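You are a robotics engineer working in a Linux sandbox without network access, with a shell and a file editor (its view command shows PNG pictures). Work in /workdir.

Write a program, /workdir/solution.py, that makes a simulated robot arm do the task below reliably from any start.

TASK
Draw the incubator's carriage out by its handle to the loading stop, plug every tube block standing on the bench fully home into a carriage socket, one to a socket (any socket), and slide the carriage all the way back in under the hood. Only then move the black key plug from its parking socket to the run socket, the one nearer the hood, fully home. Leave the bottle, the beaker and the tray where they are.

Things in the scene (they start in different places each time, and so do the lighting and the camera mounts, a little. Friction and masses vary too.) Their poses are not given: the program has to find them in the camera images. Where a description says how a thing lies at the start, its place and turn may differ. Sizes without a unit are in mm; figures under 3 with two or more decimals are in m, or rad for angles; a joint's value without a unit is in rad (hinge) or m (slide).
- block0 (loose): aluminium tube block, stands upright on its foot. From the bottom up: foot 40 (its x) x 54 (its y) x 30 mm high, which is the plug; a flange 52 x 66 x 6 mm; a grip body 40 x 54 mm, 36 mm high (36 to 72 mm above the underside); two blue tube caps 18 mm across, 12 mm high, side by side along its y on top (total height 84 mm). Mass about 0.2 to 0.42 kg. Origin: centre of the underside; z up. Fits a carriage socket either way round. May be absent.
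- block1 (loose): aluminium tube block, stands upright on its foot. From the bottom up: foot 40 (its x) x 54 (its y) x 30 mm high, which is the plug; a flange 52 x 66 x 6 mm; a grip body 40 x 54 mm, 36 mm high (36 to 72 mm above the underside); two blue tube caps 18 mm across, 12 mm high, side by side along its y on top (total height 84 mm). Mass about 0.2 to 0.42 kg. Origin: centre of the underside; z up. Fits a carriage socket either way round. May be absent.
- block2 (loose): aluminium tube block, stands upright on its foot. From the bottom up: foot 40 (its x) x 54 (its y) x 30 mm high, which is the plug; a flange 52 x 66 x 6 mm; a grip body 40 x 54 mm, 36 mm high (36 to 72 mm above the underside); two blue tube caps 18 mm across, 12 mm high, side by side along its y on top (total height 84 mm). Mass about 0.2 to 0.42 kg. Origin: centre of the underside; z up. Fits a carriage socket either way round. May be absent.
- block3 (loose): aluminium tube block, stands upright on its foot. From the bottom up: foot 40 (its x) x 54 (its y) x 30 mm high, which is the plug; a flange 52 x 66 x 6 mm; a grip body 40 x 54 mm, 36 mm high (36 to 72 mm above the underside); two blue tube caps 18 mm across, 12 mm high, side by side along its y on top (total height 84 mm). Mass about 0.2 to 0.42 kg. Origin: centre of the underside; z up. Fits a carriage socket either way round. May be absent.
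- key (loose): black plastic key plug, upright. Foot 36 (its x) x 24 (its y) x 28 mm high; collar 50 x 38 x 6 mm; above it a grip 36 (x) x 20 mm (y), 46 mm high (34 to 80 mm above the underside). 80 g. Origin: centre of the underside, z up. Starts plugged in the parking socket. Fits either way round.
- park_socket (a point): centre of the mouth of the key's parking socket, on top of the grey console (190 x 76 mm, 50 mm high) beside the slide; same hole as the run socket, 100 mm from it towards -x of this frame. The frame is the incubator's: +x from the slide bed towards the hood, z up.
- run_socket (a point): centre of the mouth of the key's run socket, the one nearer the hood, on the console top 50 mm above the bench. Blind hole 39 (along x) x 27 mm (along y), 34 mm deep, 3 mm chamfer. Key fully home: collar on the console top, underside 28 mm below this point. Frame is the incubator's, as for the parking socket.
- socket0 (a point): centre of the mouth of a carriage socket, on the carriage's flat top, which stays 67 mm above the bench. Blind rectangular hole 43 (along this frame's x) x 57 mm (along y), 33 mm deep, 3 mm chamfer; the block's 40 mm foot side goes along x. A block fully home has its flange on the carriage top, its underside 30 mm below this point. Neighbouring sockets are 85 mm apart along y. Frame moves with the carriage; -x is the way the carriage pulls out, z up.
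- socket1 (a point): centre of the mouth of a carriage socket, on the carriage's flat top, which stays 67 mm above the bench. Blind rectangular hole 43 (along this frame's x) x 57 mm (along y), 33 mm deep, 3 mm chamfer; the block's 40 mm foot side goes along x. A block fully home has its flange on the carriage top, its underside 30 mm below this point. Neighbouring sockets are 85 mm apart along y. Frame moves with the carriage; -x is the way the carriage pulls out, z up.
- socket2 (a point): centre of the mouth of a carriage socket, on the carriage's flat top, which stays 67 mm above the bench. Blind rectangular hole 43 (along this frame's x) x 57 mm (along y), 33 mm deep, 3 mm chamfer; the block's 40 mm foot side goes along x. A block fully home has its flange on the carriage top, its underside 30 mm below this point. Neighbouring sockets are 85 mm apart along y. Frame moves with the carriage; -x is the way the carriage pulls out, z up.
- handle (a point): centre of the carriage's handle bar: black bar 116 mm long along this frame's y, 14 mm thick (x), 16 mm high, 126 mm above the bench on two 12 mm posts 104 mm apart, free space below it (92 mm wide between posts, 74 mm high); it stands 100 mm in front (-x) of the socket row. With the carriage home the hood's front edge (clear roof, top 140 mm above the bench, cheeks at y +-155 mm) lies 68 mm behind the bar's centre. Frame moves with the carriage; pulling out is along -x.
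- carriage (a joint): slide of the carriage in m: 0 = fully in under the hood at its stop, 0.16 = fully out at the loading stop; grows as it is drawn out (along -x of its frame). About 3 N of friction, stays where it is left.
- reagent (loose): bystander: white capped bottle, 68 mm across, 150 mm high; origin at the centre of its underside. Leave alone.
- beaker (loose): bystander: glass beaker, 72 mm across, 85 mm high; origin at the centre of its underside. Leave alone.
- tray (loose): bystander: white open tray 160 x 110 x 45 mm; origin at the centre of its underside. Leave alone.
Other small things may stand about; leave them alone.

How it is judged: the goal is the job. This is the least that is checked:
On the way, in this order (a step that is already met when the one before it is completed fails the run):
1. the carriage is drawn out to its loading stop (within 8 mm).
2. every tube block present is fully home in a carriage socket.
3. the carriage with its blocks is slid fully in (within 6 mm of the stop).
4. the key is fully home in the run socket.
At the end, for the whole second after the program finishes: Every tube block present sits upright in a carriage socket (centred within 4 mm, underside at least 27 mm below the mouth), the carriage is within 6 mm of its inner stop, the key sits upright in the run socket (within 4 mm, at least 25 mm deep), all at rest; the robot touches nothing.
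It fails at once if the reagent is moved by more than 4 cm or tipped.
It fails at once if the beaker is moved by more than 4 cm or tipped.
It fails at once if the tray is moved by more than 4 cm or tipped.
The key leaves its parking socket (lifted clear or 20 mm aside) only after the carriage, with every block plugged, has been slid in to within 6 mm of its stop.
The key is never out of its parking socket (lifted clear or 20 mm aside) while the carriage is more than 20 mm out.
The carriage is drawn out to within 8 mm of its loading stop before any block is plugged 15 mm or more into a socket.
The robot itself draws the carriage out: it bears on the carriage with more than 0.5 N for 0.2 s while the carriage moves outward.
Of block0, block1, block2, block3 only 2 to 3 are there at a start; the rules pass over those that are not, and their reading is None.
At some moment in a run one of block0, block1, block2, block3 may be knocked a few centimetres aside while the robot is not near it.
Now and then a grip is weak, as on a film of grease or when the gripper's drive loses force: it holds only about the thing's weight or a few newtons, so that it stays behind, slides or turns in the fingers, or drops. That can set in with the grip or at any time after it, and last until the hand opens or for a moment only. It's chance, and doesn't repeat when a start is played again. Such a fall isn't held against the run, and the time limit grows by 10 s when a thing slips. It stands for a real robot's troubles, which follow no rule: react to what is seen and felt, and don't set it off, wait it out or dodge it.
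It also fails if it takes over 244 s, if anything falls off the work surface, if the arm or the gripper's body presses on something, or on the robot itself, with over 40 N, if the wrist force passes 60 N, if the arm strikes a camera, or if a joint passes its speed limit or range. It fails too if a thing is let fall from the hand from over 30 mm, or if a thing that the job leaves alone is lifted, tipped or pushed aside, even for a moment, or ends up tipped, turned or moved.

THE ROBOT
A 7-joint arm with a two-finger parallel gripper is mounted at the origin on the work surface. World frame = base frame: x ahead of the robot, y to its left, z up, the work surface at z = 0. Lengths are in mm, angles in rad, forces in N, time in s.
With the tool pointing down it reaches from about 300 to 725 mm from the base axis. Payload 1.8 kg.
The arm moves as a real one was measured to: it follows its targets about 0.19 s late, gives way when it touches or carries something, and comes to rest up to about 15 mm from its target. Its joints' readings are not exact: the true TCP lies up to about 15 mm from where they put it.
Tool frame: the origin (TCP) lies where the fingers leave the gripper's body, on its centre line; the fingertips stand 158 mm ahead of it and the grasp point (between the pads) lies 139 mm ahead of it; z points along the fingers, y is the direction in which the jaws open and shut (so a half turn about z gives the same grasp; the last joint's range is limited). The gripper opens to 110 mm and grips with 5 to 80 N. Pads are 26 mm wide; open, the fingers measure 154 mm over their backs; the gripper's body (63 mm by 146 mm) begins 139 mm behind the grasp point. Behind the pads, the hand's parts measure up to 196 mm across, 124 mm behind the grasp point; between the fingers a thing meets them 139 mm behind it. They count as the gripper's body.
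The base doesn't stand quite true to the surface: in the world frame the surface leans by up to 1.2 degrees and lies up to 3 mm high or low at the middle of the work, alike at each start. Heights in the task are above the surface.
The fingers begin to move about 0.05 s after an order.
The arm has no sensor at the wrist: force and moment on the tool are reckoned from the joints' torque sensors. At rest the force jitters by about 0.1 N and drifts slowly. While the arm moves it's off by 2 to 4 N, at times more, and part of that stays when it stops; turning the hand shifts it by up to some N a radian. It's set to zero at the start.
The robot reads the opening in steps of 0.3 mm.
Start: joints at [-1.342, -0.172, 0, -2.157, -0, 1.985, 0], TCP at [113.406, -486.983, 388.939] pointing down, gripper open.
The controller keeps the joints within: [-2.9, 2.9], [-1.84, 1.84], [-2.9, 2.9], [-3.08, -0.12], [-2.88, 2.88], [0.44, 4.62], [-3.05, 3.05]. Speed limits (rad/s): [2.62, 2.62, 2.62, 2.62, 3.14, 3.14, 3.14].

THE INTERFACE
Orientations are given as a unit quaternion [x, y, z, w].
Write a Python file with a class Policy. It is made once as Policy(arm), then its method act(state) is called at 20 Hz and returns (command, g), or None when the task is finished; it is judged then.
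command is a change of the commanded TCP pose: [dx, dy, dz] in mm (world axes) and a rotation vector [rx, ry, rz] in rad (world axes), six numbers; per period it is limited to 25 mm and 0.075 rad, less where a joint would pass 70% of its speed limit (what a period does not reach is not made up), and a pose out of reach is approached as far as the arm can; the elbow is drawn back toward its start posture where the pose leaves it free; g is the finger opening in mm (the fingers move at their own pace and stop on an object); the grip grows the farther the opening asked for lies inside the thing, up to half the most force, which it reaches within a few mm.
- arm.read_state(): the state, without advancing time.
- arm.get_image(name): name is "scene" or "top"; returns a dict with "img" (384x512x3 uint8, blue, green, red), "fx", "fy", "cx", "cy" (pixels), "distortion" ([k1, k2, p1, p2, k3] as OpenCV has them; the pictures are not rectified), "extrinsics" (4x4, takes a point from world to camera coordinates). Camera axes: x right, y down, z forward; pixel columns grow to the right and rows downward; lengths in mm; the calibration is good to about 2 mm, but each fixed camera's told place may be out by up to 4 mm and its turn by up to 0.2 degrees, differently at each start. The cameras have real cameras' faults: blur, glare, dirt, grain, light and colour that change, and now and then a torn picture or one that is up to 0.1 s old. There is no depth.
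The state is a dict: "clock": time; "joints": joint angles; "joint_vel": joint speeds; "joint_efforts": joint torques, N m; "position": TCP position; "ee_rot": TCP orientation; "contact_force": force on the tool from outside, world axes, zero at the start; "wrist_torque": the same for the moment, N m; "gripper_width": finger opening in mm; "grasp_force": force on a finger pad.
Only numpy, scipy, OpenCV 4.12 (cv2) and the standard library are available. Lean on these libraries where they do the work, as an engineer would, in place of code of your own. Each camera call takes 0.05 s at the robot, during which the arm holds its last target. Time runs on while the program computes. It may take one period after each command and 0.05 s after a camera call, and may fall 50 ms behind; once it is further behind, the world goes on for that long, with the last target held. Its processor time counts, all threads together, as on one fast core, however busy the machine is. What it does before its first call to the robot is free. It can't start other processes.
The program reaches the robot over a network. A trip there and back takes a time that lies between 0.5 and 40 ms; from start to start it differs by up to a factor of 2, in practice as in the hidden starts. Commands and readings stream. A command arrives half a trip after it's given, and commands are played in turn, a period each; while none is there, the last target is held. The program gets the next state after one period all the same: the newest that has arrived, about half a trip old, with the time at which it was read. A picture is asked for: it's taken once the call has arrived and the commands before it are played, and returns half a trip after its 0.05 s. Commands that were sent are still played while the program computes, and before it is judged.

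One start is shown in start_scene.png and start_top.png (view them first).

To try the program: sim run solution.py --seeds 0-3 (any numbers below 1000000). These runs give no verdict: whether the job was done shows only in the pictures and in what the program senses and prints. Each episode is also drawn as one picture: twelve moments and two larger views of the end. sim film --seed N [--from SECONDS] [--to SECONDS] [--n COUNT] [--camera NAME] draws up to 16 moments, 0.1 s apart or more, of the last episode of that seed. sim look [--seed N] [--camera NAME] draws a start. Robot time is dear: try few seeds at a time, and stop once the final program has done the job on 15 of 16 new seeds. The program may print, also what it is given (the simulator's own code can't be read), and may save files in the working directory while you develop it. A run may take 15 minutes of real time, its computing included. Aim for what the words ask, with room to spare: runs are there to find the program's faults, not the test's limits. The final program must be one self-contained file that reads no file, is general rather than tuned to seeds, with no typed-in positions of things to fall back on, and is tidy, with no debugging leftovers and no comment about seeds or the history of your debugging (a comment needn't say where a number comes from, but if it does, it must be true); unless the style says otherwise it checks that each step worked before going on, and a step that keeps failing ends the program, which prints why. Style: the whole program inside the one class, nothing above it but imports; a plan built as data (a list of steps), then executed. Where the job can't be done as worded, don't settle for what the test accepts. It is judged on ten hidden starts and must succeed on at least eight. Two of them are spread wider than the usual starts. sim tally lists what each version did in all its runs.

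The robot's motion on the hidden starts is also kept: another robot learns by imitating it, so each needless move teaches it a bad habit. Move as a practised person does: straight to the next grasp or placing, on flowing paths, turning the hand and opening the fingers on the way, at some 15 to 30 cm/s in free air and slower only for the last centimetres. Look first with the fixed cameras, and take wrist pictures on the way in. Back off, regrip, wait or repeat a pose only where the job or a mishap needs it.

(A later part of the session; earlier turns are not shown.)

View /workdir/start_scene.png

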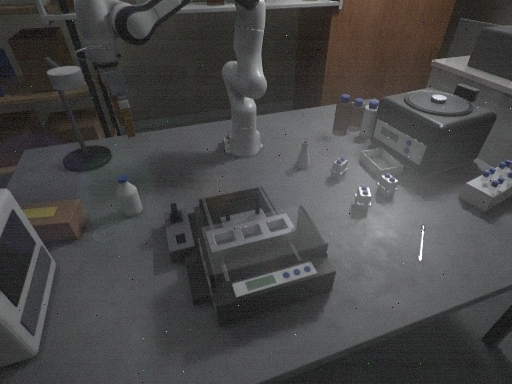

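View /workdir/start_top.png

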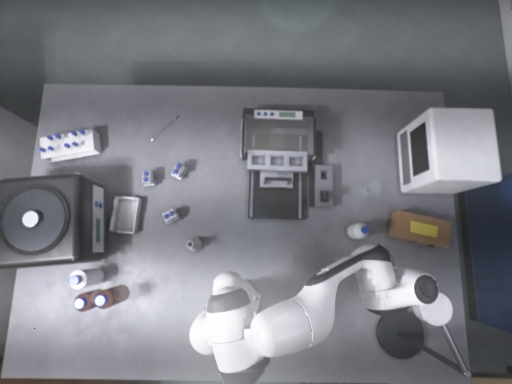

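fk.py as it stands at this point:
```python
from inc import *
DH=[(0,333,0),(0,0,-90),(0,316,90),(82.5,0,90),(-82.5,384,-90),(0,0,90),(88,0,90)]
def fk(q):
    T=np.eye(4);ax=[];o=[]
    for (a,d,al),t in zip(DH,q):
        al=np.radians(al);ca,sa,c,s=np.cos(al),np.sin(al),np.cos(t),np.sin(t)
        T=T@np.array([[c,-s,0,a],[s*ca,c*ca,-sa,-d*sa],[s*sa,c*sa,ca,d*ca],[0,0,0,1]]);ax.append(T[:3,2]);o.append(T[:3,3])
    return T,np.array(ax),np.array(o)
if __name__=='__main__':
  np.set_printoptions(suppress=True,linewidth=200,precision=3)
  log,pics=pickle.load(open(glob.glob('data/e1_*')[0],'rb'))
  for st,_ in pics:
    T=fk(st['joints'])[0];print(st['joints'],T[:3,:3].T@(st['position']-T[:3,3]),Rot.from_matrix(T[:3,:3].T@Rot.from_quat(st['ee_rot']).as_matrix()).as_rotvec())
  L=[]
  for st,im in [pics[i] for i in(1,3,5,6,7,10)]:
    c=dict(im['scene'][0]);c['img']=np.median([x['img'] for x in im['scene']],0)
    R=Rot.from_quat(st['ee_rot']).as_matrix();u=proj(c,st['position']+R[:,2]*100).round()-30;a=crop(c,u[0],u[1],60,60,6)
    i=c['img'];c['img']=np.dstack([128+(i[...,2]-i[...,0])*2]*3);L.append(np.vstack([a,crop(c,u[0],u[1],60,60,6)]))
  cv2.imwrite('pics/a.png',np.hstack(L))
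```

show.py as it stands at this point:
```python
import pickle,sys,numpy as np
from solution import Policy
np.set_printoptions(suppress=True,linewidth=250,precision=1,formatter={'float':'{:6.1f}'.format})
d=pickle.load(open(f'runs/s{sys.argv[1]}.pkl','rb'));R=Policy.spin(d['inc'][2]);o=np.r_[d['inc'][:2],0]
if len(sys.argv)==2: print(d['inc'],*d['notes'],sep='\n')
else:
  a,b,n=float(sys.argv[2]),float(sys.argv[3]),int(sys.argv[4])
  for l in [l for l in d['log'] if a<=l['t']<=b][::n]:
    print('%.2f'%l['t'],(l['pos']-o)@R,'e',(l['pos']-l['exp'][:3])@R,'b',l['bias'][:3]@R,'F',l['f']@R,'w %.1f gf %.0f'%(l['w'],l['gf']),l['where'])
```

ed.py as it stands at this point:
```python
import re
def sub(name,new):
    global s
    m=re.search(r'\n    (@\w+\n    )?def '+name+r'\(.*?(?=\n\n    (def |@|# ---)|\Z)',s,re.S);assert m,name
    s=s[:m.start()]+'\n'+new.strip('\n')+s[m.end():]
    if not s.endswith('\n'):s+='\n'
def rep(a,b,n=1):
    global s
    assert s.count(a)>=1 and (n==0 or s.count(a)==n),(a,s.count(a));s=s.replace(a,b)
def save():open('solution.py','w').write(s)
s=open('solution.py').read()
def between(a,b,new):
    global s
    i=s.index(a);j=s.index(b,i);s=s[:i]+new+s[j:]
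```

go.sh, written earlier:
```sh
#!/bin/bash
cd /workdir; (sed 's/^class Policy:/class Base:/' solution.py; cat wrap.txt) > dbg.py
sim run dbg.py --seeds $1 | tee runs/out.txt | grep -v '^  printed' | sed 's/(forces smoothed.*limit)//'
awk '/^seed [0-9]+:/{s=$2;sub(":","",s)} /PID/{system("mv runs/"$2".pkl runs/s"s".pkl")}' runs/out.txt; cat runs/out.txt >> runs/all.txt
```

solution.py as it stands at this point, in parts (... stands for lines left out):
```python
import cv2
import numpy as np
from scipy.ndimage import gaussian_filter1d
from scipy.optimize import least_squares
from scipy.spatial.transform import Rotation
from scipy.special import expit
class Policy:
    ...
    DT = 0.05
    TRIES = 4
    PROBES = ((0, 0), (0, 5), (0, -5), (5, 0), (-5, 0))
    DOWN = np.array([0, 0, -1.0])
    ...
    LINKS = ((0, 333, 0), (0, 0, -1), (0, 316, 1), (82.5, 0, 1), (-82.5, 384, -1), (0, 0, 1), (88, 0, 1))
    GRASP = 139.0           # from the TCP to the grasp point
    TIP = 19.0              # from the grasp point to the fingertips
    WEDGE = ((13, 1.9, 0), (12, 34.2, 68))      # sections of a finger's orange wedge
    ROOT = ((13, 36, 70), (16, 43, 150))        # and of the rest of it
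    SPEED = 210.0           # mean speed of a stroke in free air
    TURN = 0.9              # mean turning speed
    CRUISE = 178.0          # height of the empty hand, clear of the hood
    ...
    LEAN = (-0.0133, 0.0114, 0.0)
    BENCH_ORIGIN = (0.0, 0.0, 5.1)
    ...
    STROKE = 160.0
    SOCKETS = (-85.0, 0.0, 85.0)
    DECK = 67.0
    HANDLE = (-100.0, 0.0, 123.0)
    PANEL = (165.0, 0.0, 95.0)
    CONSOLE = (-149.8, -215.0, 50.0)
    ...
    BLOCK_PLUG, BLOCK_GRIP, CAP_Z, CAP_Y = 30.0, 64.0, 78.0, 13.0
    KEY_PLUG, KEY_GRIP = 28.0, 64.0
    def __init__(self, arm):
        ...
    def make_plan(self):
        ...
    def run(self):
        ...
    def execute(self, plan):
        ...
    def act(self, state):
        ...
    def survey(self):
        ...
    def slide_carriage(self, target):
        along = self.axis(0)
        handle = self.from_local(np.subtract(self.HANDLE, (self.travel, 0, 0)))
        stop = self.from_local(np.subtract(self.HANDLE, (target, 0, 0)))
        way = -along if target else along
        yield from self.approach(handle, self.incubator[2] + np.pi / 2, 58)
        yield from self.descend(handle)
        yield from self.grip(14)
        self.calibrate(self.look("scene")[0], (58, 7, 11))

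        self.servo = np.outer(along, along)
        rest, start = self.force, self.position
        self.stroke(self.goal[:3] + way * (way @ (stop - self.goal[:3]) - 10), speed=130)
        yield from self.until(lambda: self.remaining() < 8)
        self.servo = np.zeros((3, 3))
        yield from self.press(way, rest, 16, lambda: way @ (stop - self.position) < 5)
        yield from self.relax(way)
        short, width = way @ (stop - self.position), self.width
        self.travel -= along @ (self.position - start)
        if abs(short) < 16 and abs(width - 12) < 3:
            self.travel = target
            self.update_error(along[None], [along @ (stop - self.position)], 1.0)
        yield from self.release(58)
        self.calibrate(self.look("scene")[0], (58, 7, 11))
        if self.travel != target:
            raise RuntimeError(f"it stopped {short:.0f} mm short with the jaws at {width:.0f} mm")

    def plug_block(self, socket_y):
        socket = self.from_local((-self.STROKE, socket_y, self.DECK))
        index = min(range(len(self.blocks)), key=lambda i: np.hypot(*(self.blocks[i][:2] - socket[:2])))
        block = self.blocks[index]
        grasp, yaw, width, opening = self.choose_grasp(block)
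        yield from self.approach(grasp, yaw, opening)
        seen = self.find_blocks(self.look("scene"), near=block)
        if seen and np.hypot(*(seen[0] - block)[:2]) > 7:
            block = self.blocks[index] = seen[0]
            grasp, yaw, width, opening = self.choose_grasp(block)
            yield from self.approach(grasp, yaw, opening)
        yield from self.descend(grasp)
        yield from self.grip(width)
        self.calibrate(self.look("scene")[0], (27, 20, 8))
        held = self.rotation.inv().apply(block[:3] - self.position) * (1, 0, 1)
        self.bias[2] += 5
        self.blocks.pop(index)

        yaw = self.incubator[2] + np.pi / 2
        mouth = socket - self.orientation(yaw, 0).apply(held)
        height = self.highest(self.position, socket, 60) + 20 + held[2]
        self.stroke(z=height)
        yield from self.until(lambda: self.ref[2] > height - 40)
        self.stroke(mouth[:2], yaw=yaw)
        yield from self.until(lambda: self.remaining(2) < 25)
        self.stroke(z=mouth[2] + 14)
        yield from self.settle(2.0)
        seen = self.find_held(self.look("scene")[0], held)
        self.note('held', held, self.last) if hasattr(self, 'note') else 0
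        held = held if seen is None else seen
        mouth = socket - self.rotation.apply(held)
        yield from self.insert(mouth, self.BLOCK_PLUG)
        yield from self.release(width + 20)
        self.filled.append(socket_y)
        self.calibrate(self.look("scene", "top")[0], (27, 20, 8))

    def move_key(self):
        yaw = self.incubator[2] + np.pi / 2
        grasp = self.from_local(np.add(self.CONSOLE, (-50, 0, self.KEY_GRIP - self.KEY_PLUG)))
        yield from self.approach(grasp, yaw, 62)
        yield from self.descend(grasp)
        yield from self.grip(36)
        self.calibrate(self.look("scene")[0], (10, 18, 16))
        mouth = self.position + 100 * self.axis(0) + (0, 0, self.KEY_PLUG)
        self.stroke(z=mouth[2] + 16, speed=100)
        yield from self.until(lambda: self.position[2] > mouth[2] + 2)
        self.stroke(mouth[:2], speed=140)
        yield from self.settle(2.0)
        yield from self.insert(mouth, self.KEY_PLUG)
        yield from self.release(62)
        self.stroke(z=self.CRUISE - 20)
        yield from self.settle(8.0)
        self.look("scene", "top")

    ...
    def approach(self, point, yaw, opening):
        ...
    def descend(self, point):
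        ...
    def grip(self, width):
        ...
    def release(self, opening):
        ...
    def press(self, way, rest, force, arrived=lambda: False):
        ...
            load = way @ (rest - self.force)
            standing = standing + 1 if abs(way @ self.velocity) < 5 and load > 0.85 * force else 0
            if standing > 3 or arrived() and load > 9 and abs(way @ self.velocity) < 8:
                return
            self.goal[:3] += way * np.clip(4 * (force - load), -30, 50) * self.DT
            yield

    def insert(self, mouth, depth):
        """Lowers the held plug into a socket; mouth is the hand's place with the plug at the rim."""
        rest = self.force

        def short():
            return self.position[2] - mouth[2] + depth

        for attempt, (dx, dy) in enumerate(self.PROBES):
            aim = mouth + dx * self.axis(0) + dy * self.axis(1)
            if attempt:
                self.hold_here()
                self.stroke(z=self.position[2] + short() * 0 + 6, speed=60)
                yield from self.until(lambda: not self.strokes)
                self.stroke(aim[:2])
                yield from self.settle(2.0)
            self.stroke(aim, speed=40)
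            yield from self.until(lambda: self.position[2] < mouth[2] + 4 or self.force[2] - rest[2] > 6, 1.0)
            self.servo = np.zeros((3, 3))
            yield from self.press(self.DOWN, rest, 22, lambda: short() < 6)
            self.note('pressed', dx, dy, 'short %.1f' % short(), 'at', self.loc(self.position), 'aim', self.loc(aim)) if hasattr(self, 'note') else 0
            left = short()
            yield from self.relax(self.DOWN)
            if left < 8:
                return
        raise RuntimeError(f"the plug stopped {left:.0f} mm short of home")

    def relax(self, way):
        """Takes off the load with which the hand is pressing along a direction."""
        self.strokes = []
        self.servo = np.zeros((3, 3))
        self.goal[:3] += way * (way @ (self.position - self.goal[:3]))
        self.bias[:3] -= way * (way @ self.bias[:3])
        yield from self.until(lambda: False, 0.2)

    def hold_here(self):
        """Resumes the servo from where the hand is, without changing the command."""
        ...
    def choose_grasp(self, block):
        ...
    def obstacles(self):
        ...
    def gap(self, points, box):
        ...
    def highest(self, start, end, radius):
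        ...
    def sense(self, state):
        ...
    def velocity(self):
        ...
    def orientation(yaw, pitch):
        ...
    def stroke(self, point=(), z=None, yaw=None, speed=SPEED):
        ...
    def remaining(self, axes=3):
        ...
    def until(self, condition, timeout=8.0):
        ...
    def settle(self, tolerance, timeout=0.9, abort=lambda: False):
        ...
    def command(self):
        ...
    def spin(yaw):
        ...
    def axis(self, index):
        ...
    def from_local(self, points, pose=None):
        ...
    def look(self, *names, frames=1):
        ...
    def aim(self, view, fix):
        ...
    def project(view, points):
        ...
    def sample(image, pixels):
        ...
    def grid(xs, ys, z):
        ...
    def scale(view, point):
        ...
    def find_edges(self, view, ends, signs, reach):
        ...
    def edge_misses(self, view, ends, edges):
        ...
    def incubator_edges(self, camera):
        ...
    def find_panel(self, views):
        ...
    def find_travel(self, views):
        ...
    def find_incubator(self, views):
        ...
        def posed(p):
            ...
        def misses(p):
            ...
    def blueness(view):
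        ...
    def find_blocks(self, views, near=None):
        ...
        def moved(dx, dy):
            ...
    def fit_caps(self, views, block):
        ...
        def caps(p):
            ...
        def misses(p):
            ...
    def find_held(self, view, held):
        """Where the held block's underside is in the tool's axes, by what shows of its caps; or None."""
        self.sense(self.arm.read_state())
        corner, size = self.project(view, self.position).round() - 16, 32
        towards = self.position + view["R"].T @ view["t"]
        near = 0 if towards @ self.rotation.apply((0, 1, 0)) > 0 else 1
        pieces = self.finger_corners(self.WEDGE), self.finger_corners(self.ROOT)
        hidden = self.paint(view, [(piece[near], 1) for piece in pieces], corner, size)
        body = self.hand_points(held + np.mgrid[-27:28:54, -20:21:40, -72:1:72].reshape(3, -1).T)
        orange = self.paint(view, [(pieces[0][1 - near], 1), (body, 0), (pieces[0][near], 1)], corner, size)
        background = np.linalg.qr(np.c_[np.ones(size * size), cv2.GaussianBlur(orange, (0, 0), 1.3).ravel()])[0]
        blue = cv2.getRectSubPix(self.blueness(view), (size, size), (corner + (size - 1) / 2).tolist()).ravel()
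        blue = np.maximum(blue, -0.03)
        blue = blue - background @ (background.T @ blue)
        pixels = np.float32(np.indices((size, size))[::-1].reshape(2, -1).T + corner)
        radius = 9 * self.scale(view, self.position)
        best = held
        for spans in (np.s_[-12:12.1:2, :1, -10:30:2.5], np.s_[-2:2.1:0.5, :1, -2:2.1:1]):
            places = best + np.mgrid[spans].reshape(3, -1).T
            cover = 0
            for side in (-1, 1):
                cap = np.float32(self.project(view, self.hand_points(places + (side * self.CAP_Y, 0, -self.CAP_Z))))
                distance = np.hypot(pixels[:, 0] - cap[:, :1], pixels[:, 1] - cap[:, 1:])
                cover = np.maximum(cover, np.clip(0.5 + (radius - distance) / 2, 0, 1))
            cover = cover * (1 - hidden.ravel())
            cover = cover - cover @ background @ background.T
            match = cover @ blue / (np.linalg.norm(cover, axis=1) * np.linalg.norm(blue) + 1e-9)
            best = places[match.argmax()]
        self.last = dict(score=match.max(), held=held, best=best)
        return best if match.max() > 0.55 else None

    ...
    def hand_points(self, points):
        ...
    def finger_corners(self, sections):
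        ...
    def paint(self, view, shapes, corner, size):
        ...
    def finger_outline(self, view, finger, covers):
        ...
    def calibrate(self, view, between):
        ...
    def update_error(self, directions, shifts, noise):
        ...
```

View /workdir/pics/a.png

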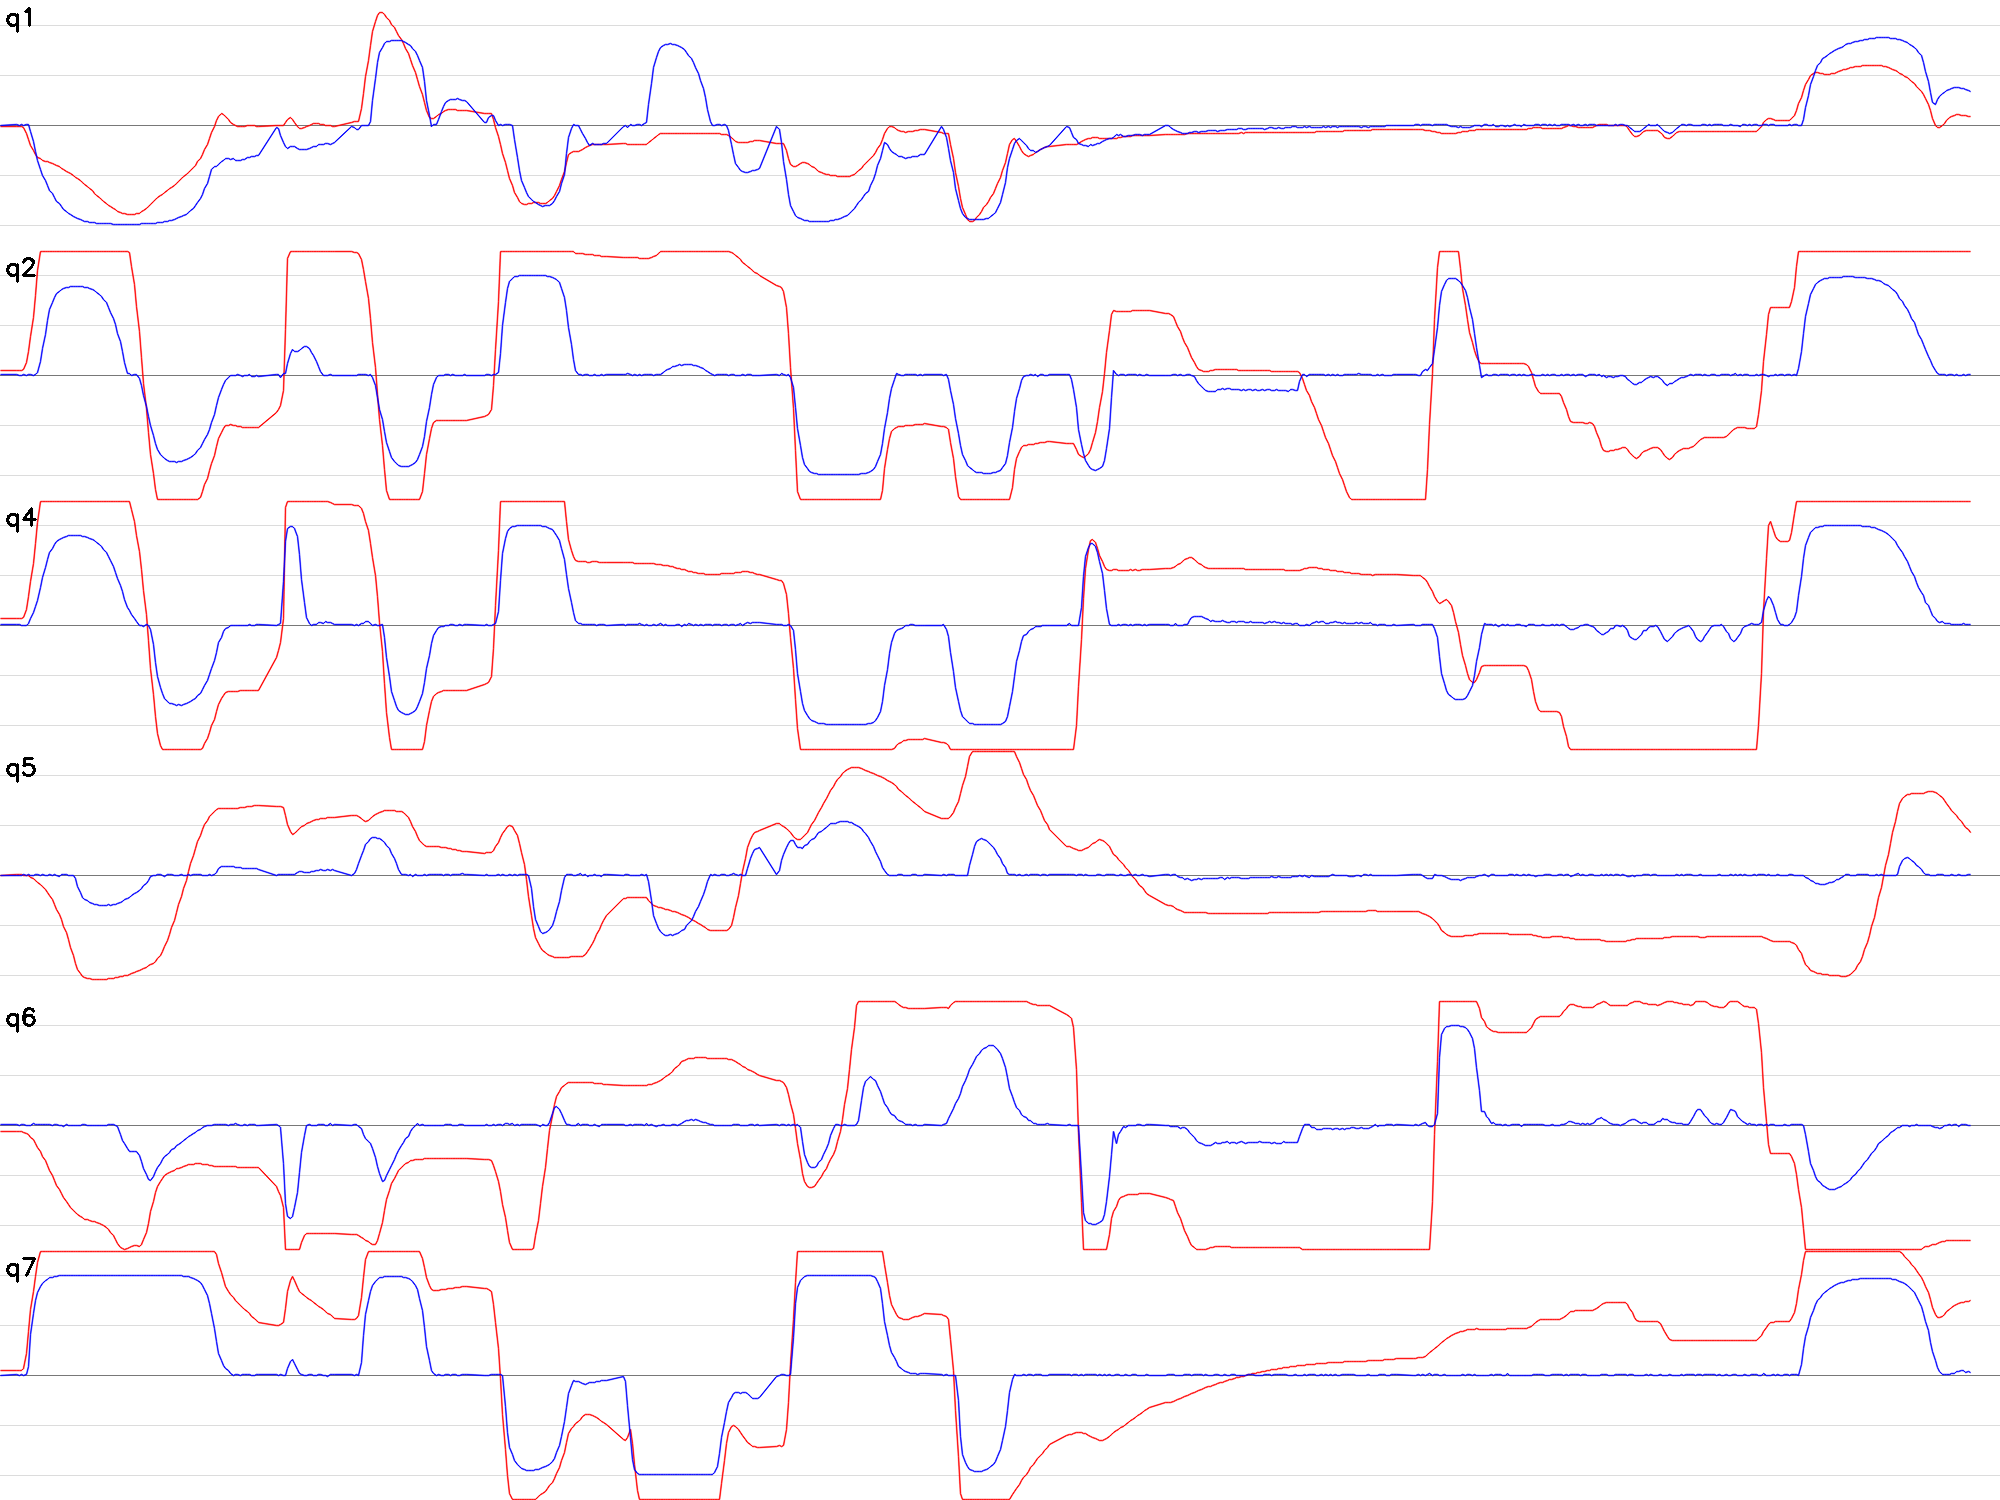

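```bash
cd /workdir; cat > sid4.py <<'E'
from fk import *
np.set_printoptions(suppress=True,linewidth=200,precision=2)
log,pics=pickle.load(open(glob.glob('data/e1_*')[0],'rb'))
def C(q,kx,kr,off,tip):
    T,ax,o=fk(q);Jf=lambda d:np.r_[np.cross(ax,T[:3,3]+d*T[:3,2]-o).T/1000,ax.T]
    K=Jf(off).T@np.diag([kx]*3+[kr]*3)@Jf(off)+np.diag([40,30,50,25,35,25,10]);Jt=Jf(190.5+tip)
    return (Jt@np.linalg.inv(K)@Jt.T)[:3,:3]*1000
q=pics[9][0]['joints']
print('measured dF for 17.5 mm',[-3.2,-2.4,10.4])
d=pickle.load(open('runs/s6.pkl','rb'));q2=[l for l in d['log'] if l['t']>14.5][0]['q']
for kx in(400,750):
  for off in(107,190.5):
    print(kx,off,np.linalg.solve(C(q,kx,15,off,158),[0,0,17.5]),'\n',C(q2,kx,15,off,200))
E
python3 sid4.py
```

```text
measured dF for 17.5 mm [-3.2, -2.4, 10.4]
400 107 [-1.96 -1.01  9.5 ] 
 [[ 3.91 -0.1   1.06]
 [-0.1   3.08 -0.07]
 [ 1.06 -0.07  1.85]]
400 190.5 [-1.95 -1.02  9.49] 
 [[ 3.08 -0.05  0.84]
 [-0.05  2.63 -0.05]
 [ 0.84 -0.05  1.8 ]]
750 107 [-2.06 -1.01 15.64] 
 [[ 3.02 -0.09  0.58]
 [-0.09  2.24 -0.04]
 [ 0.58 -0.04  1.11]]
750 190.5 [-2.06 -1.04 15.62] 
 [[ 2.17 -0.04  0.42]
 [-0.04  1.76 -0.02]
 [ 0.42 -0.02  1.09]]
```

```bash
cd /workdir; cat > probe.txt <<'E'
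    def insert(s,mouth,depth):
        for dx,dy in ((0,0),(-3,0),(-6,0),(-9,0),(3,0),(6,0),(-3,3),(-3,6),(-3,-3),(-3,-6)):
            aim=mouth+dx*s.axis(0)+dy*s.axis(1)
            s.stroke(z=mouth[2]+26); yield from s.until(lambda:s.position[2]>mouth[2]+8)
            s.stroke(aim[:2]); yield from s.until(lambda:not s.strokes)
            at=None;rest=None;tr=[]
            for i in range(90):
                s.goal[2]-=1.1; yield
                if s.position[2]>mouth[2]+7: rest=s.force
                if at is None and s.position[2]<mouth[2]+3.5: at=s.loc(s.position)-s.loc(mouth); s.servo=np.zeros((3,3))
                if rest is not None and s.force[2]-rest[2]>7 or s.position[2]<mouth[2]-8: break
            yield from s.until(lambda:False,.4)
            v=s.look('scene')
            s.note('probe',dx,dy,'at',at,'end',s.loc(s.position)-s.loc(mouth),'F',(s.force-rest)@s.spin(s.incubator[2]),'travel',s.find_travel(v),s.rotation.as_euler('ZYX',degrees=True))
            yield from s.relax(s.DOWN); s.hold_here()
        raise ValueError
E
cp wrap.txt wrap0.txt; cat probe.txt >> wrap.txt; ./go.sh 6 | tail -3; cp wrap0.txt wrap.txt; python3 show.py 6
```

```text
    PID 19223 dq [ 5.5  2.7  3.5 -7.6  2.9 -5.3 -0. ] [-1.  -0.4  1.3]
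seed 6 drawn, picture: /workdir/pics/film_24_6.png
1 run
[ 630.4  -57.2   -0.0]
5.14 cal score 0.92 good 1.00 [ 3.3 -0. ] [ 2.7 -1.7] sd [0.9 1.1] off [0.5 2.7 1.5] local [-137.7    3.6  121.7] v [ 0.1 -0.   0.1] w 11.7 cpu 0.038
7.09 touch [-7.]
7.44 cal score 0.96 good 1.00 [1.2 0. ] [-0.1 -1.1] sd [0.8 1.1] off [-6.3  4.1 -3. ] local [-260.     3.7  116.4] v [-0.9 -9.2  0.2] w 57.7 cpu 0.046
10.69 cal score 0.94 good 0.73 [-2.6  0.4] [-2.5  2.5] sd [1. 2.] off [-9.4 -0.2 -3.2] local [-266.8  310.5   62.4] v [-0.1 -0.  -0.3] w 38.1 cpu 0.043
13.55 held [ 2.9  0.  62.4] {'score': np.float64(0.8234408723691996), 'held': array([ 2.9,  0. , 62.4]), 'best': array([ 0.9,  0. , 59.9])}
16.05 probe 0 0 at [-2.3 -0.7  2.5] end [ 1.1 -1.8  0.8] F [-2.3  0.1  9. ] travel 160.0 [  87.9    0.5 -179.3]
18.75 probe -3 0 at [-4.8  0.5  2.2] end [-3.8  0.5  2.3] F [-1.2 -0.3  4.7] travel 160.0 [  88.     0.5 -178.9]
21.40 probe -6 0 at [-8.2  0.3  2.3] end [-6.9  0.3  2.3] F [-1.1 -0.4  3.2] travel 160.0 [  87.9    0.6 -178.9]
24.05 probe -9 0 at [-11.2   0.4   2.2] end [-9.8  0.4  2.3] F [-0.2  0.1  3.9] travel 160.0 [  87.9    0.6 -179. ]
27.16 probe 3 0 at [1.8 0.2 3.3] end [ 2.2 -0.7  1.5] F [-2.7 -0.2  8.2] travel 160.0 [  88.     0.6 -178.7]
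29.81 probe 6 0 at [3.3 0.6 2.7] end [5.5 0.5 2.9] F [-1.2  1.3  3.6] travel 158.0 [  88.2    0.6 -179.1]
32.51 probe -3 3 at [-4.7  3.5  2.1] end [-3.4  3.5  2.3] F [-0.8  0.1  4.8] travel 160.0 [  88.     0.5 -179. ]
35.56 probe -3 6 at [-5.9  6.3  2.8] end [-1.8  6.4  2.1] F [-3.8  0.4  7.4] travel 160.0 [  88.     0.5 -179.4]
38.27 probe -3 -3 at [-5.7 -2.6  3.2] end [-4.1 -3.   2.3] F [-0.1  0.1  3.2] travel 158.0 [  88.     0.4 -178.9]
41.32 probe -3 -6 at [-6.  -5.7  2.8] end [-3.5 -5.5  2.1] F [-2.6  1.9  8.3] travel 158.0 [  88.1    0.4 -179.1]
```

```bash
cd /workdir; cat > ov2.py <<'E'
import pickle,sys,numpy as np,cv2
from solution import Policy
d=pickle.load(open(f'runs/s{sys.argv[1]}.pkl','rb'));A=[];B=[]
S=np.array([[-1,-1,0],[1,-1,0],[1,1,0],[-1,1,0]]);Z=20
for sh in d['shots']:
    if sh['state']['clock']<13:continue
    v=sh['views'][0];p=Policy(None);p.error=sh['error'];p.sense(sh['state']);p.incubator=d['inc']
    u=p.project(v,p.hand_points([0,0,25]))-23;M=np.array([[Z,0,-u[0]*Z],[0,Z,-u[1]*Z]])
    A.append(cv2.warpAffine(v['img'].astype(np.float32),M,(46*Z,46*Z),flags=cv2.INTER_LANCZOS4))
a=np.clip((np.mean(A,0)-60)*1.5,0,255).astype(np.uint8);b=a.copy()
def poly(P,c):cv2.polylines(a,[np.int32((p.project(v,P)-u)*Z)],True,c)
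for hx,hy,z in((27,20,0),(33,26,30),(33,26,36),(27,20,72)):poly(p.hand_points(S*[hx,hy,0]+[3,0,62.2-z]),(0,255,0))
t=np.linspace(0,6.28,20)
for z in(72,84):poly(p.hand_points(np.c_[3-13+9*np.cos(t),9*np.sin(t),0*t+62.2-z]),(0,255,255))
for f in p.finger_corners(p.WEDGE):cv2.polylines(a,[cv2.convexHull(np.int32((p.project(v,f)-u)*Z))],True,(255,0,0))
cv2.imwrite('pics/a.png',np.hstack([a,b]))
E
python3 ov2.py 6
```

View /workdir/pics/a.png

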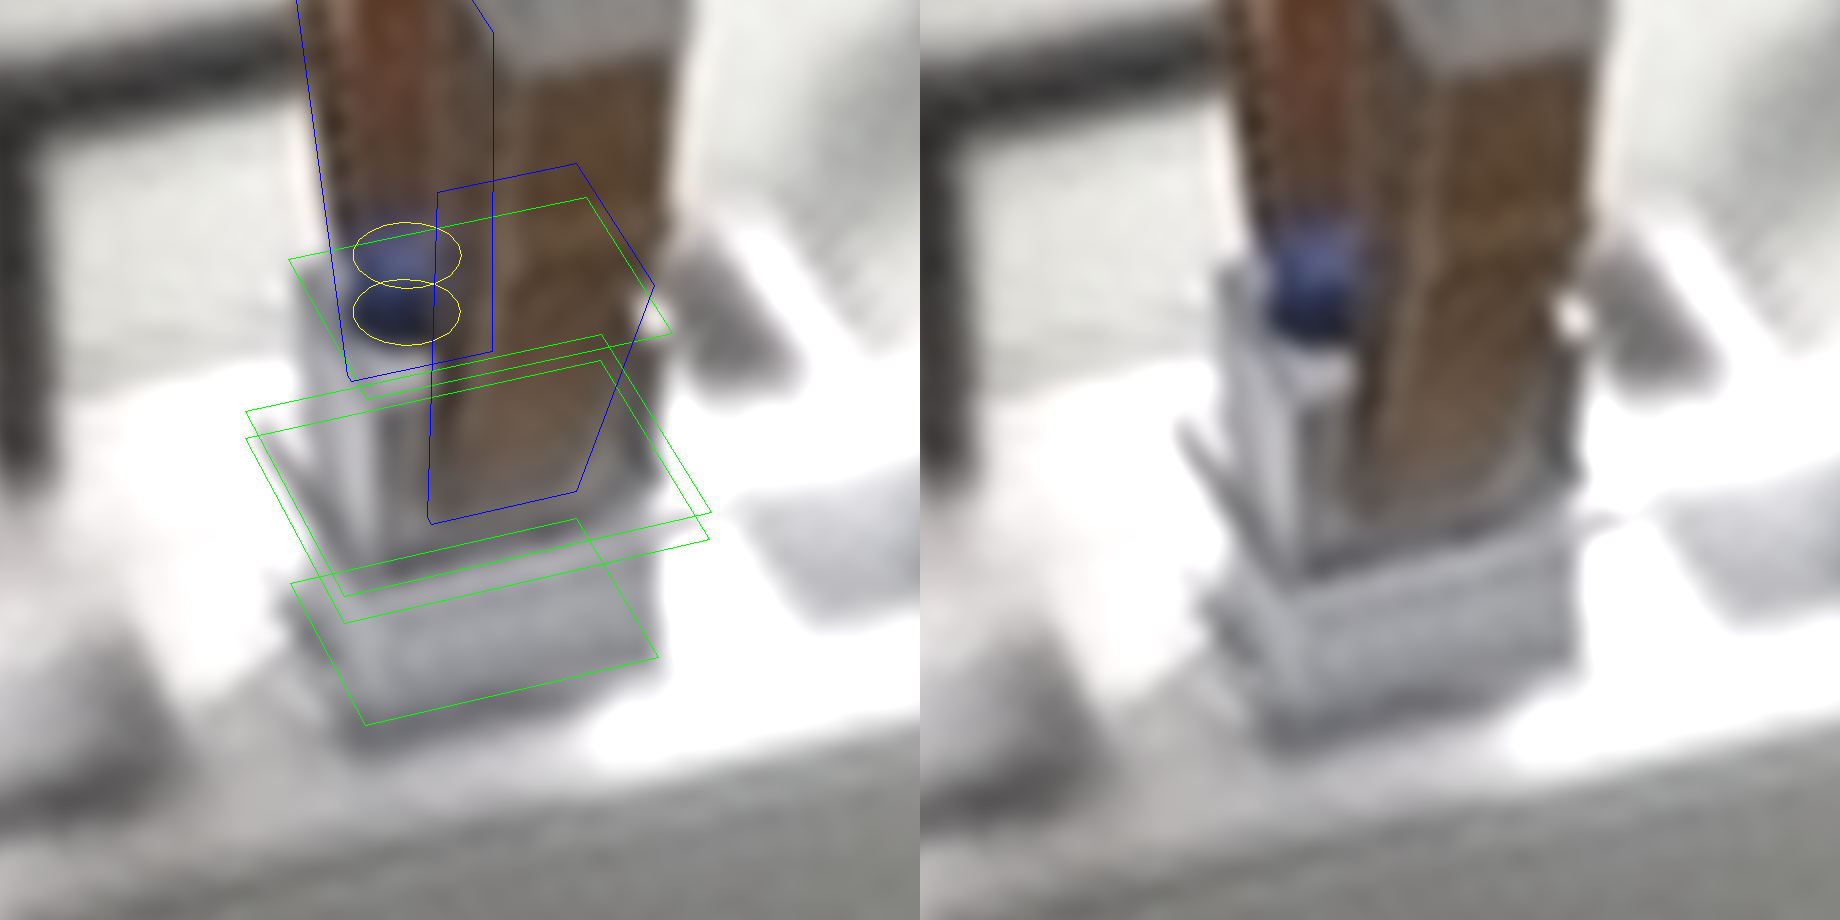

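```bash
cd /workdir; cp runs/s6.pkl data/probe.pkl; cat > t3.py <<'E'
import pickle,numpy as np
from solution import Policy
np.set_printoptions(suppress=True,linewidth=200,precision=2)
d=pickle.load(open('data/probe.pkl','rb'));L=d['log'];R=Policy.spin(d['inc'][2]);t=np.array([l['t'] for l in L]);z=np.array([l['pos'][2] for l in L])
F=np.array([l['f'] for l in L])@R;M=np.array([l['tq'] for l in L])@R
for n in d['notes']:
    if 'probe' not in n:continue
    i=np.searchsorted(t,float(n.split()[0]))-1;j=i
    while z[j]<134:j-=1
    f=F[i-3:i+1].mean(0)-F[j-3:j+1].mean(0);m=M[i-3:i+1].mean(0)-M[j-3:j+1].mean(0);m=m*1000-np.cross([0,0,-201],f)
    print(n[:70],f,'cop',np.array([-m[1],m[0]])/f[2],'mz',m[2].round())
E
python3 t3.py
```

```text
16.05 probe 0 0 at [-2.3 -0.7  2.5] end [ 1.1 -1.8  0.8] F [-2.3  0.1  [-2.69  0.67  9.63] cop [-62.5   26.65] mz 195.0
18.75 probe -3 0 at [-4.8  0.5  2.2] end [-3.8  0.5  2.3] F [-1.2 -0.3 [-1.33  0.1   5.23] cop [-24.67 -29.9 ] mz -112.0
21.40 probe -6 0 at [-8.2  0.3  2.3] end [-6.9  0.3  2.3] F [-1.1 -0.4 [-1.26 -0.44  3.09] cop [-134.03   30.33] mz -170.0
24.05 probe -9 0 at [-11.2   0.4   2.2] end [-9.8  0.4  2.3] F [-0.2   [-0.85  0.31  3.79] cop [-94.37  -6.07] mz -39.0
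27.16 probe 3 0 at [1.8 0.2 3.3] end [ 2.2 -0.7  1.5] F [-2.7 -0.2  8. [-2.7  -0.09  7.95] cop [-68.54  20.9 ] mz 66.0
29.81 probe 6 0 at [3.3 0.6 2.7] end [5.5 0.5 2.9] F [-1.2  1.3  3.6]  [-1.27  1.18  3.66] cop [-55.97  -1.25] mz 31.0
32.51 probe -3 3 at [-4.7  3.5  2.1] end [-3.4  3.5  2.3] F [-0.8  0.1 [-1.03  0.06  4.78] cop [-40.94 -34.25] mz -65.0
35.56 probe -3 6 at [-5.9  6.3  2.8] end [-1.8  6.4  2.1] F [-3.8  0.4 [-4.39  0.29  7.41] cop [-92.21  11.03] mz -299.0
38.27 probe -3 -3 at [-5.7 -2.6  3.2] end [-4.1 -3.   2.3] F [-0.1  0. [-0.49  0.18  3.37] cop [-94.35  -3.76] mz -25.0
41.32 probe -3 -6 at [-6.  -5.7  2.8] end [-3.5 -5.5  2.1] F [-2.6  1. [-3.02  2.19  8.6 ] cop [-89.01  31.46] mz -160.0
```

```bash
cd /workdir; cat > p4.py <<'E'
from ed import *
rep('''        self.last = dict(score=match.max(), held=held, best=best)
        return best if match.max() > 0.55 else None
''','''        caps = (best if match.max() > 0.55 else held) - (0, 0, self.CAP_Z)

        # The upright edges of its foot and body, which are sharp, tell how it hangs from there.
        eye = self.rotation.inv().apply(-towards)
        uprights = np.array([np.linspace((x, y, self.CAP_Z - low), (x, y, self.CAP_Z - high), 7)
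                             for x in (-27, 27) for y in (-20, 20) if x * eye[0] > 0 or y * eye[1] > 0
                             for low, high in ((3, 22), (42, 68))])
        sideways, swings = np.mgrid[-6:6.1:0.5, -0.3:0.301:0.015].reshape(2, -1)
        turns = Rotation.from_rotvec(np.outer(swings, (0, 1, 0))).as_matrix()
        points = caps + np.outer(sideways, (1, 0, 0))[:, None] + uprights.reshape(-1, 3) @ turns.transpose(0, 2, 1)
        slope = cv2.Sobel(cv2.cvtColor(view["img"], cv2.COLOR_BGR2GRAY), -1, 1, 0, ksize=1)
        strength = self.sample(slope, self.project(view, self.hand_points(points))).reshape(len(points), -1, 7)
        score = np.sqrt(abs(strength.mean(2))).mean(1)
        pick = (score / score.max() - 0.003 * sideways ** 2 - 0.06 * np.log1p((swings / 0.03) ** 2)).argmax()
        self.last = dict(score=round(float(match.max()),2), best=best, side=float(sideways[pick]), swing=round(float(swings[pick]),3), edge=round(float(score[pick]),1))
        return caps + (sideways[pick], 0, 0) + turns[pick] @ (0, 0, self.CAP_Z), swings[pick]
''')
save()
E
python3 p4.py; cat > t4.py <<'E'
import pickle,sys,numpy as np,cv2,time
from solution import Policy
np.set_printoptions(suppress=True,linewidth=200,precision=2)
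d=pickle.load(open('data/probe.pkl','rb'))
class A:
    def read_state(s):return sh['state']
for sh in d['shots']:
    if sh['state']['clock']<13:continue
    v=sh['views'][0];v['img']=v['img'].astype(np.float32);p=Policy(A());p.error=sh['error'];t=time.time();print(p.find_held(v,np.array([0,0,62.])),p.last,time.time()-t)
E
python3 t4.py
```

```text
(array([ 3.5,  0. , 59.5]), np.float64(0.0)) {'score': 0.82, 'best': array([ 1. ,  0. , 59.5]), 'side': 2.5, 'swing': 0.0, 'edge': 7.0} 0.06598043441772461
(array([ 3.67,  0.  , 60.49]), np.float64(0.015000000000000013)) {'score': 0.8, 'best': array([ 0.5,  0. , 60.5]), 'side': 2.0, 'swing': 0.015, 'edge': 7.4} 0.04942154884338379
(array([ 2.5,  0. , 60.5]), np.float64(0.0)) {'score': 0.83, 'best': array([ 1. ,  0. , 60.5]), 'side': 1.5, 'swing': 0.0, 'edge': 7.1} 0.05344820022583008
(array([ 2.5,  0. , 59.5]), np.float64(0.0)) {'score': 0.84, 'best': array([ 1.5,  0. , 59.5]), 'side': 1.0, 'swing': 0.0, 'edge': 6.9} 0.05125570297241211
(array([ 1.5,  0. , 59.5]), np.float64(0.0)) {'score': 0.8, 'best': array([ 1.5,  0. , 59.5]), 'side': 0.0, 'swing': 0.0, 'edge': 6.4} 0.05145573616027832
(array([ 4.17,  0.  , 60.49]), np.float64(0.015000000000000013)) {'score': 0.8, 'best': array([ 1.5,  0. , 60.5]), 'side': 1.5, 'swing': 0.015, 'edge': 6.8} 0.05692934989929199
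(array([ 3.5,  0. , 60.5]), np.float64(0.0)) {'score': 0.82, 'best': array([ 2.5,  0. , 60.5]), 'side': 1.0, 'swing': 0.0, 'edge': 7.5} 0.057676076889038086
(array([ 2. ,  0. , 58.5]), np.float64(0.0)) {'score': 0.82, 'best': array([ 1. ,  0. , 58.5]), 'side': 1.0, 'swing': 0.0, 'edge': 6.6} 0.05959510803222656
(array([ 3.,  0., 61.]), np.float64(0.0)) {'score': 0.83, 'best': array([ 0.,  0., 61.]), 'side': 3.0, 'swing': 0.0, 'edge': 7.6} 0.055907487869262695
(array([ 2.5,  0. , 58. ]), np.float64(0.0)) {'score': 0.79, 'best': array([ 1.5,  0. , 58. ]), 'side': 1.0, 'swing': 0.0, 'edge': 6.8} 0.03822803497314453
(array([ 3.67,  0.  , 57.99]), np.float64(0.015000000000000013)) {'score': 0.81, 'best': array([ 1.5,  0. , 58. ]), 'side': 1.0, 'swing': 0.015, 'edge': 6.4} 0.03489494323730469
```

```bash
cd /workdir; cat > p5.py <<'E'
from ed import *
between("        self.stroke(z=mouth[2] + 14)","        yield from self.insert(mouth, self.BLOCK",'''        self.stroke(z=mouth[2] + 22)
        yield from self.settle(5.0)
        view = self.look("scene")[0]
        held0 = held
        held, swing = self.find_held(view, held)
        self.note('held', held0, held, self.last, self.find_travel([view])) if hasattr(self, 'note') else 0
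        mouth = socket - self.rotation.apply(held)
''')
sub('press','''
    def press(self, way, rest, force, arrived, patience=4):
        """Advances along a direction until the hand has arrived, or has stood a while against the force.

        Held up for longer than a moment, it rocks the hand in a small circle.  The arm's springs turn
        a push downwards partly outwards, so a loaded push leans towards the base.
        """
        radial = np.r_[self.position[:2], 0] / np.hypot(*self.position[:2])
        standing, rock = 0, np.zeros(3)
        for _ in range(140):
            load, speed = way @ (rest - self.force), abs(way @ self.velocity)
            standing = standing + 1 if speed < 8 and load > 0.6 * force else max(standing - 3, 0)
            if standing > patience or arrived() and load > 7 and speed < 8:
                break
            step = np.clip(6 * (force - load), -30, 55) * self.DT
            phase = 2 * np.pi * standing * self.DT / 0.8
            circle = np.clip(standing - 4, 0, 10) * np.array([np.cos(phase), np.sin(phase), 0])
            self.goal[:3] += step * (way + 0.45 * way[2] * radial * (load > 3)) + np.clip(circle - rock, -4, 4)
            rock += np.clip(circle - rock, -4, 4)
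            yield
        self.goal[:3] -= rock
''')
rep("self.press(way, rest, 16, lambda: way @ (stop - self.position) < 5)","self.press(way, rest, 15, lambda: False)")
sub('insert','''
    def insert(self, mouth, depth):
        """Lowers the held plug into a socket; mouth is the hand's place with the plug at the rim."""
        def height():
            return self.position[2] - mouth[2]

        rest = self.force
        for attempt, (dx, dy) in enumerate(self.PROBES):
            aim = mouth + dx * self.axis(0) + dy * self.axis(1)
            if attempt:
                self.hold_here()
                self.stroke(z=max(self.position[2], mouth[2]) + 16)
                yield from self.until(lambda: not self.strokes)
            self.stroke(aim[:2])
            # A steady descent keeps the joints sliding one way, so that the servo holds the line well.
            waits = 25
            while height() > 4 and self.force[2] - rest[2] < 6:
                astray = np.hypot(*(aim - self.position)[:2]) > 1.5 and height() < 14 and waits > 0
                waits -= astray
                self.goal[2] -= (8 if astray else 30) * self.DT
                yield
            self.note('entry', self.loc(self.position) - self.loc(aim), waits) if hasattr(self, 'note') else 0
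            self.servo = np.zeros((3, 3))
            yield from self.press(self.DOWN, rest, 15, lambda: height() < 7 - depth, patience=32)
            short = height() + depth
            self.note('pressed', dx, dy, 'short %.1f' % short, 'at', self.loc(self.position) - self.loc(mouth), self.loc(self.position)) if hasattr(self, 'note') else 0
            yield from self.relax(self.DOWN)
            if short < 8:
                return
        raise RuntimeError(f"the plug stopped {short:.0f} mm short of home")
''')
rep('''        self.goal[:3] += way * (way @ (self.position - self.goal[:3]))
''','''        self.goal[:3] = self.position
''')
rep("self.stroke(z=mouth[2] + 16, speed=100)","self.stroke(z=mouth[2] + 20, speed=100)")
rep('''        self.stroke(mouth[:2], speed=140)
        yield from self.settle(2.0)''','''        self.stroke(mouth[:2], speed=140)
        yield from self.until(lambda: not self.strokes)''')
save()
E
python3 p5.py; ./go.sh 6;  python3 show.py 6
```

```text
seed 6: ran (57.26 s, 0.61 s of it while the program computed)
  peaks : {'wrist_N': 17.62, 'joint_speed': 0.47}
    done
    PID 20942 dq [ 5.   8.7  5.  -6.   2.7 -4.3 -0. ] [-0.4 -0.3  1.2]
seed 6 drawn, picture: /workdir/pics/film_25_6.png
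1 run
[ 630.4  -57.2   -0.0]
5.17 cal score 0.92 good 0.75 [2.2 1.1] [ 2.7 -0. ] sd [0.9 1.6] off [1.  2.4 0.1] local [-137.1    3.4  120.3] v [0.1 0.  0.1] w 11.7 cpu 0.038
6.92 touch [-7.6]
7.28 cal score 0.95 good 1.00 [ 0.  -1.2] [-0.1 -2.3] sd [0.8 1.1] off [-6.3  4.1 -3.4] local [-260.     3.7  115.9] v [-0.9 -9.1  0.2] w 57.7 cpu 0.038
10.53 cal score 0.95 good 0.73 [-2.6  0.4] [-2.3  2.2] sd [1. 2.] off [-9.4 -0.2 -3.7] local [-266.8  310.7   62.1] v [-0.  -0.  -0.3] w 38.1 cpu 0.035
12.83 held [ 2.8  0.  62. ] [ 3.5  0.  59.5] {'score': 0.83, 'best': array([-0.2,  0. , 59.5]), 'side': 2.5, 'swing': 0.015, 'edge': 7.3} 160.0
13.83 entry [-1.4 -1.3  3.5] 17
14.73 pressed 0 0 short 2.7 at [  3.7  -1.4 -27.3] [-156.4   -5.5   99.1]
15.23 cal score 0.90 good 0.76 [ 1.1 -3.4] [ 0.6 -0.8] sd [0.8 1.9] off [-6.8  5.4 -4.2] local [-153.7   -8.    99.1] v [ 13.1 -13.9  -0.1] w 59.8 cpu 0.035
19.14 cal score 0.85 good 0.88 [-0.9  1.6] [-0.4  5.6] sd [1.1 1.2] off [-10.6   0.7  -4.6] local [-183.9  442.8   60.2] v [ 1.8 -1.3 -0.2] w 38.4 cpu 0.045
22.24 held [-0.7  0.  60.3] [-2.2  0.  56.3] {'score': 0.8, 'best': array([-3.2,  0. , 56.3]), 'side': 1.0, 'swing': 0.0, 'edge': 7.4} 158.0
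23.74 entry [ 2.3 -0.4  3.7] 7
25.59 pressed 0 0 short 31.1 at [ 2.2 -1.8  1.1] [-156.6   85.4  124.3]
26.09 entry [ 3.2 -3.9  3.4] 25
28.29 pressed 0 5 short 31.4 at [3.4 2.  1.4] [-155.5   89.2  124.7]
28.79 entry [4.2 8.2 3.5] 25
29.89 pressed 0 -5 short 3.4 at [  3.1  -2.7 -26.6] [-155.8   84.6   96.6]
30.39 cal score 0.90 good 0.72 [-1.3 -2.3] [-0.7  1.1] sd [0.9 1.4] off [-8.   3.9 -4.2] local [-155.5   84.2   96.7] v [-0.4 -0.1 -0.8] w 59.8 cpu 0.041
33.00 cal score 0.94 good 0.92 [-1.2  1.2] [ 0.1 -0.7] sd [0.9 1.1] off [-7.1  3.9 -3.5] local [-259.9   -1.   123. ] v [ 0.2 -0.1  0.3] w 11.7 cpu 0.034
35.15 touch [0.3]
35.50 cal score 0.98 good 0.84 [0. 0.] [1.5 3.6] sd [0.8 1. ] off [-6.   6.4 -6.6] local [-97.9  -5.6 118.2] v [  0.6 -20.  -13.7] w 57.7 cpu 0.024
38.40 cal score 0.97 good 0.89 [-0.9 -1.3] [-0.3 -2.2] sd [0.9 1.1] off [-3.3  7.6 -6.1] local [-201.  -215.6   87.7] v [ 0.2 -0.4 -1.1] w 34.0 cpu 0.023
40.90 entry [-1.4  1.2  3.6] 16
42.90 pressed 0 0 short 26.9 at [-0.4  0.  -1.1] [-101.4 -215.5  114.7]
43.45 entry [ 3.3 -4.  -0.2] 25
45.75 pressed 0 5 short 27.2 at [ 3.5  3.7 -0.8] [ -97.5 -211.9  115. ]
46.30 entry [6.4 8.4 2.6] 25
48.50 pressed 0 -5 short 26.9 at [ 2.6 -3.  -1.1] [ -98.4 -218.6  114.6]
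49.05 entry [-0.8 -2.9  2.6] 25
51.40 pressed 5 0 short 27.0 at [ 6.5  0.6 -1. ] [ -94.5 -215.   114.8]
51.95 entry [12.9  0.5  2.6] 25
54.50 pressed -5 0 short -0.5 at [ -0.1   1.2 -28.5] [-101.1 -214.4   87.3]
```

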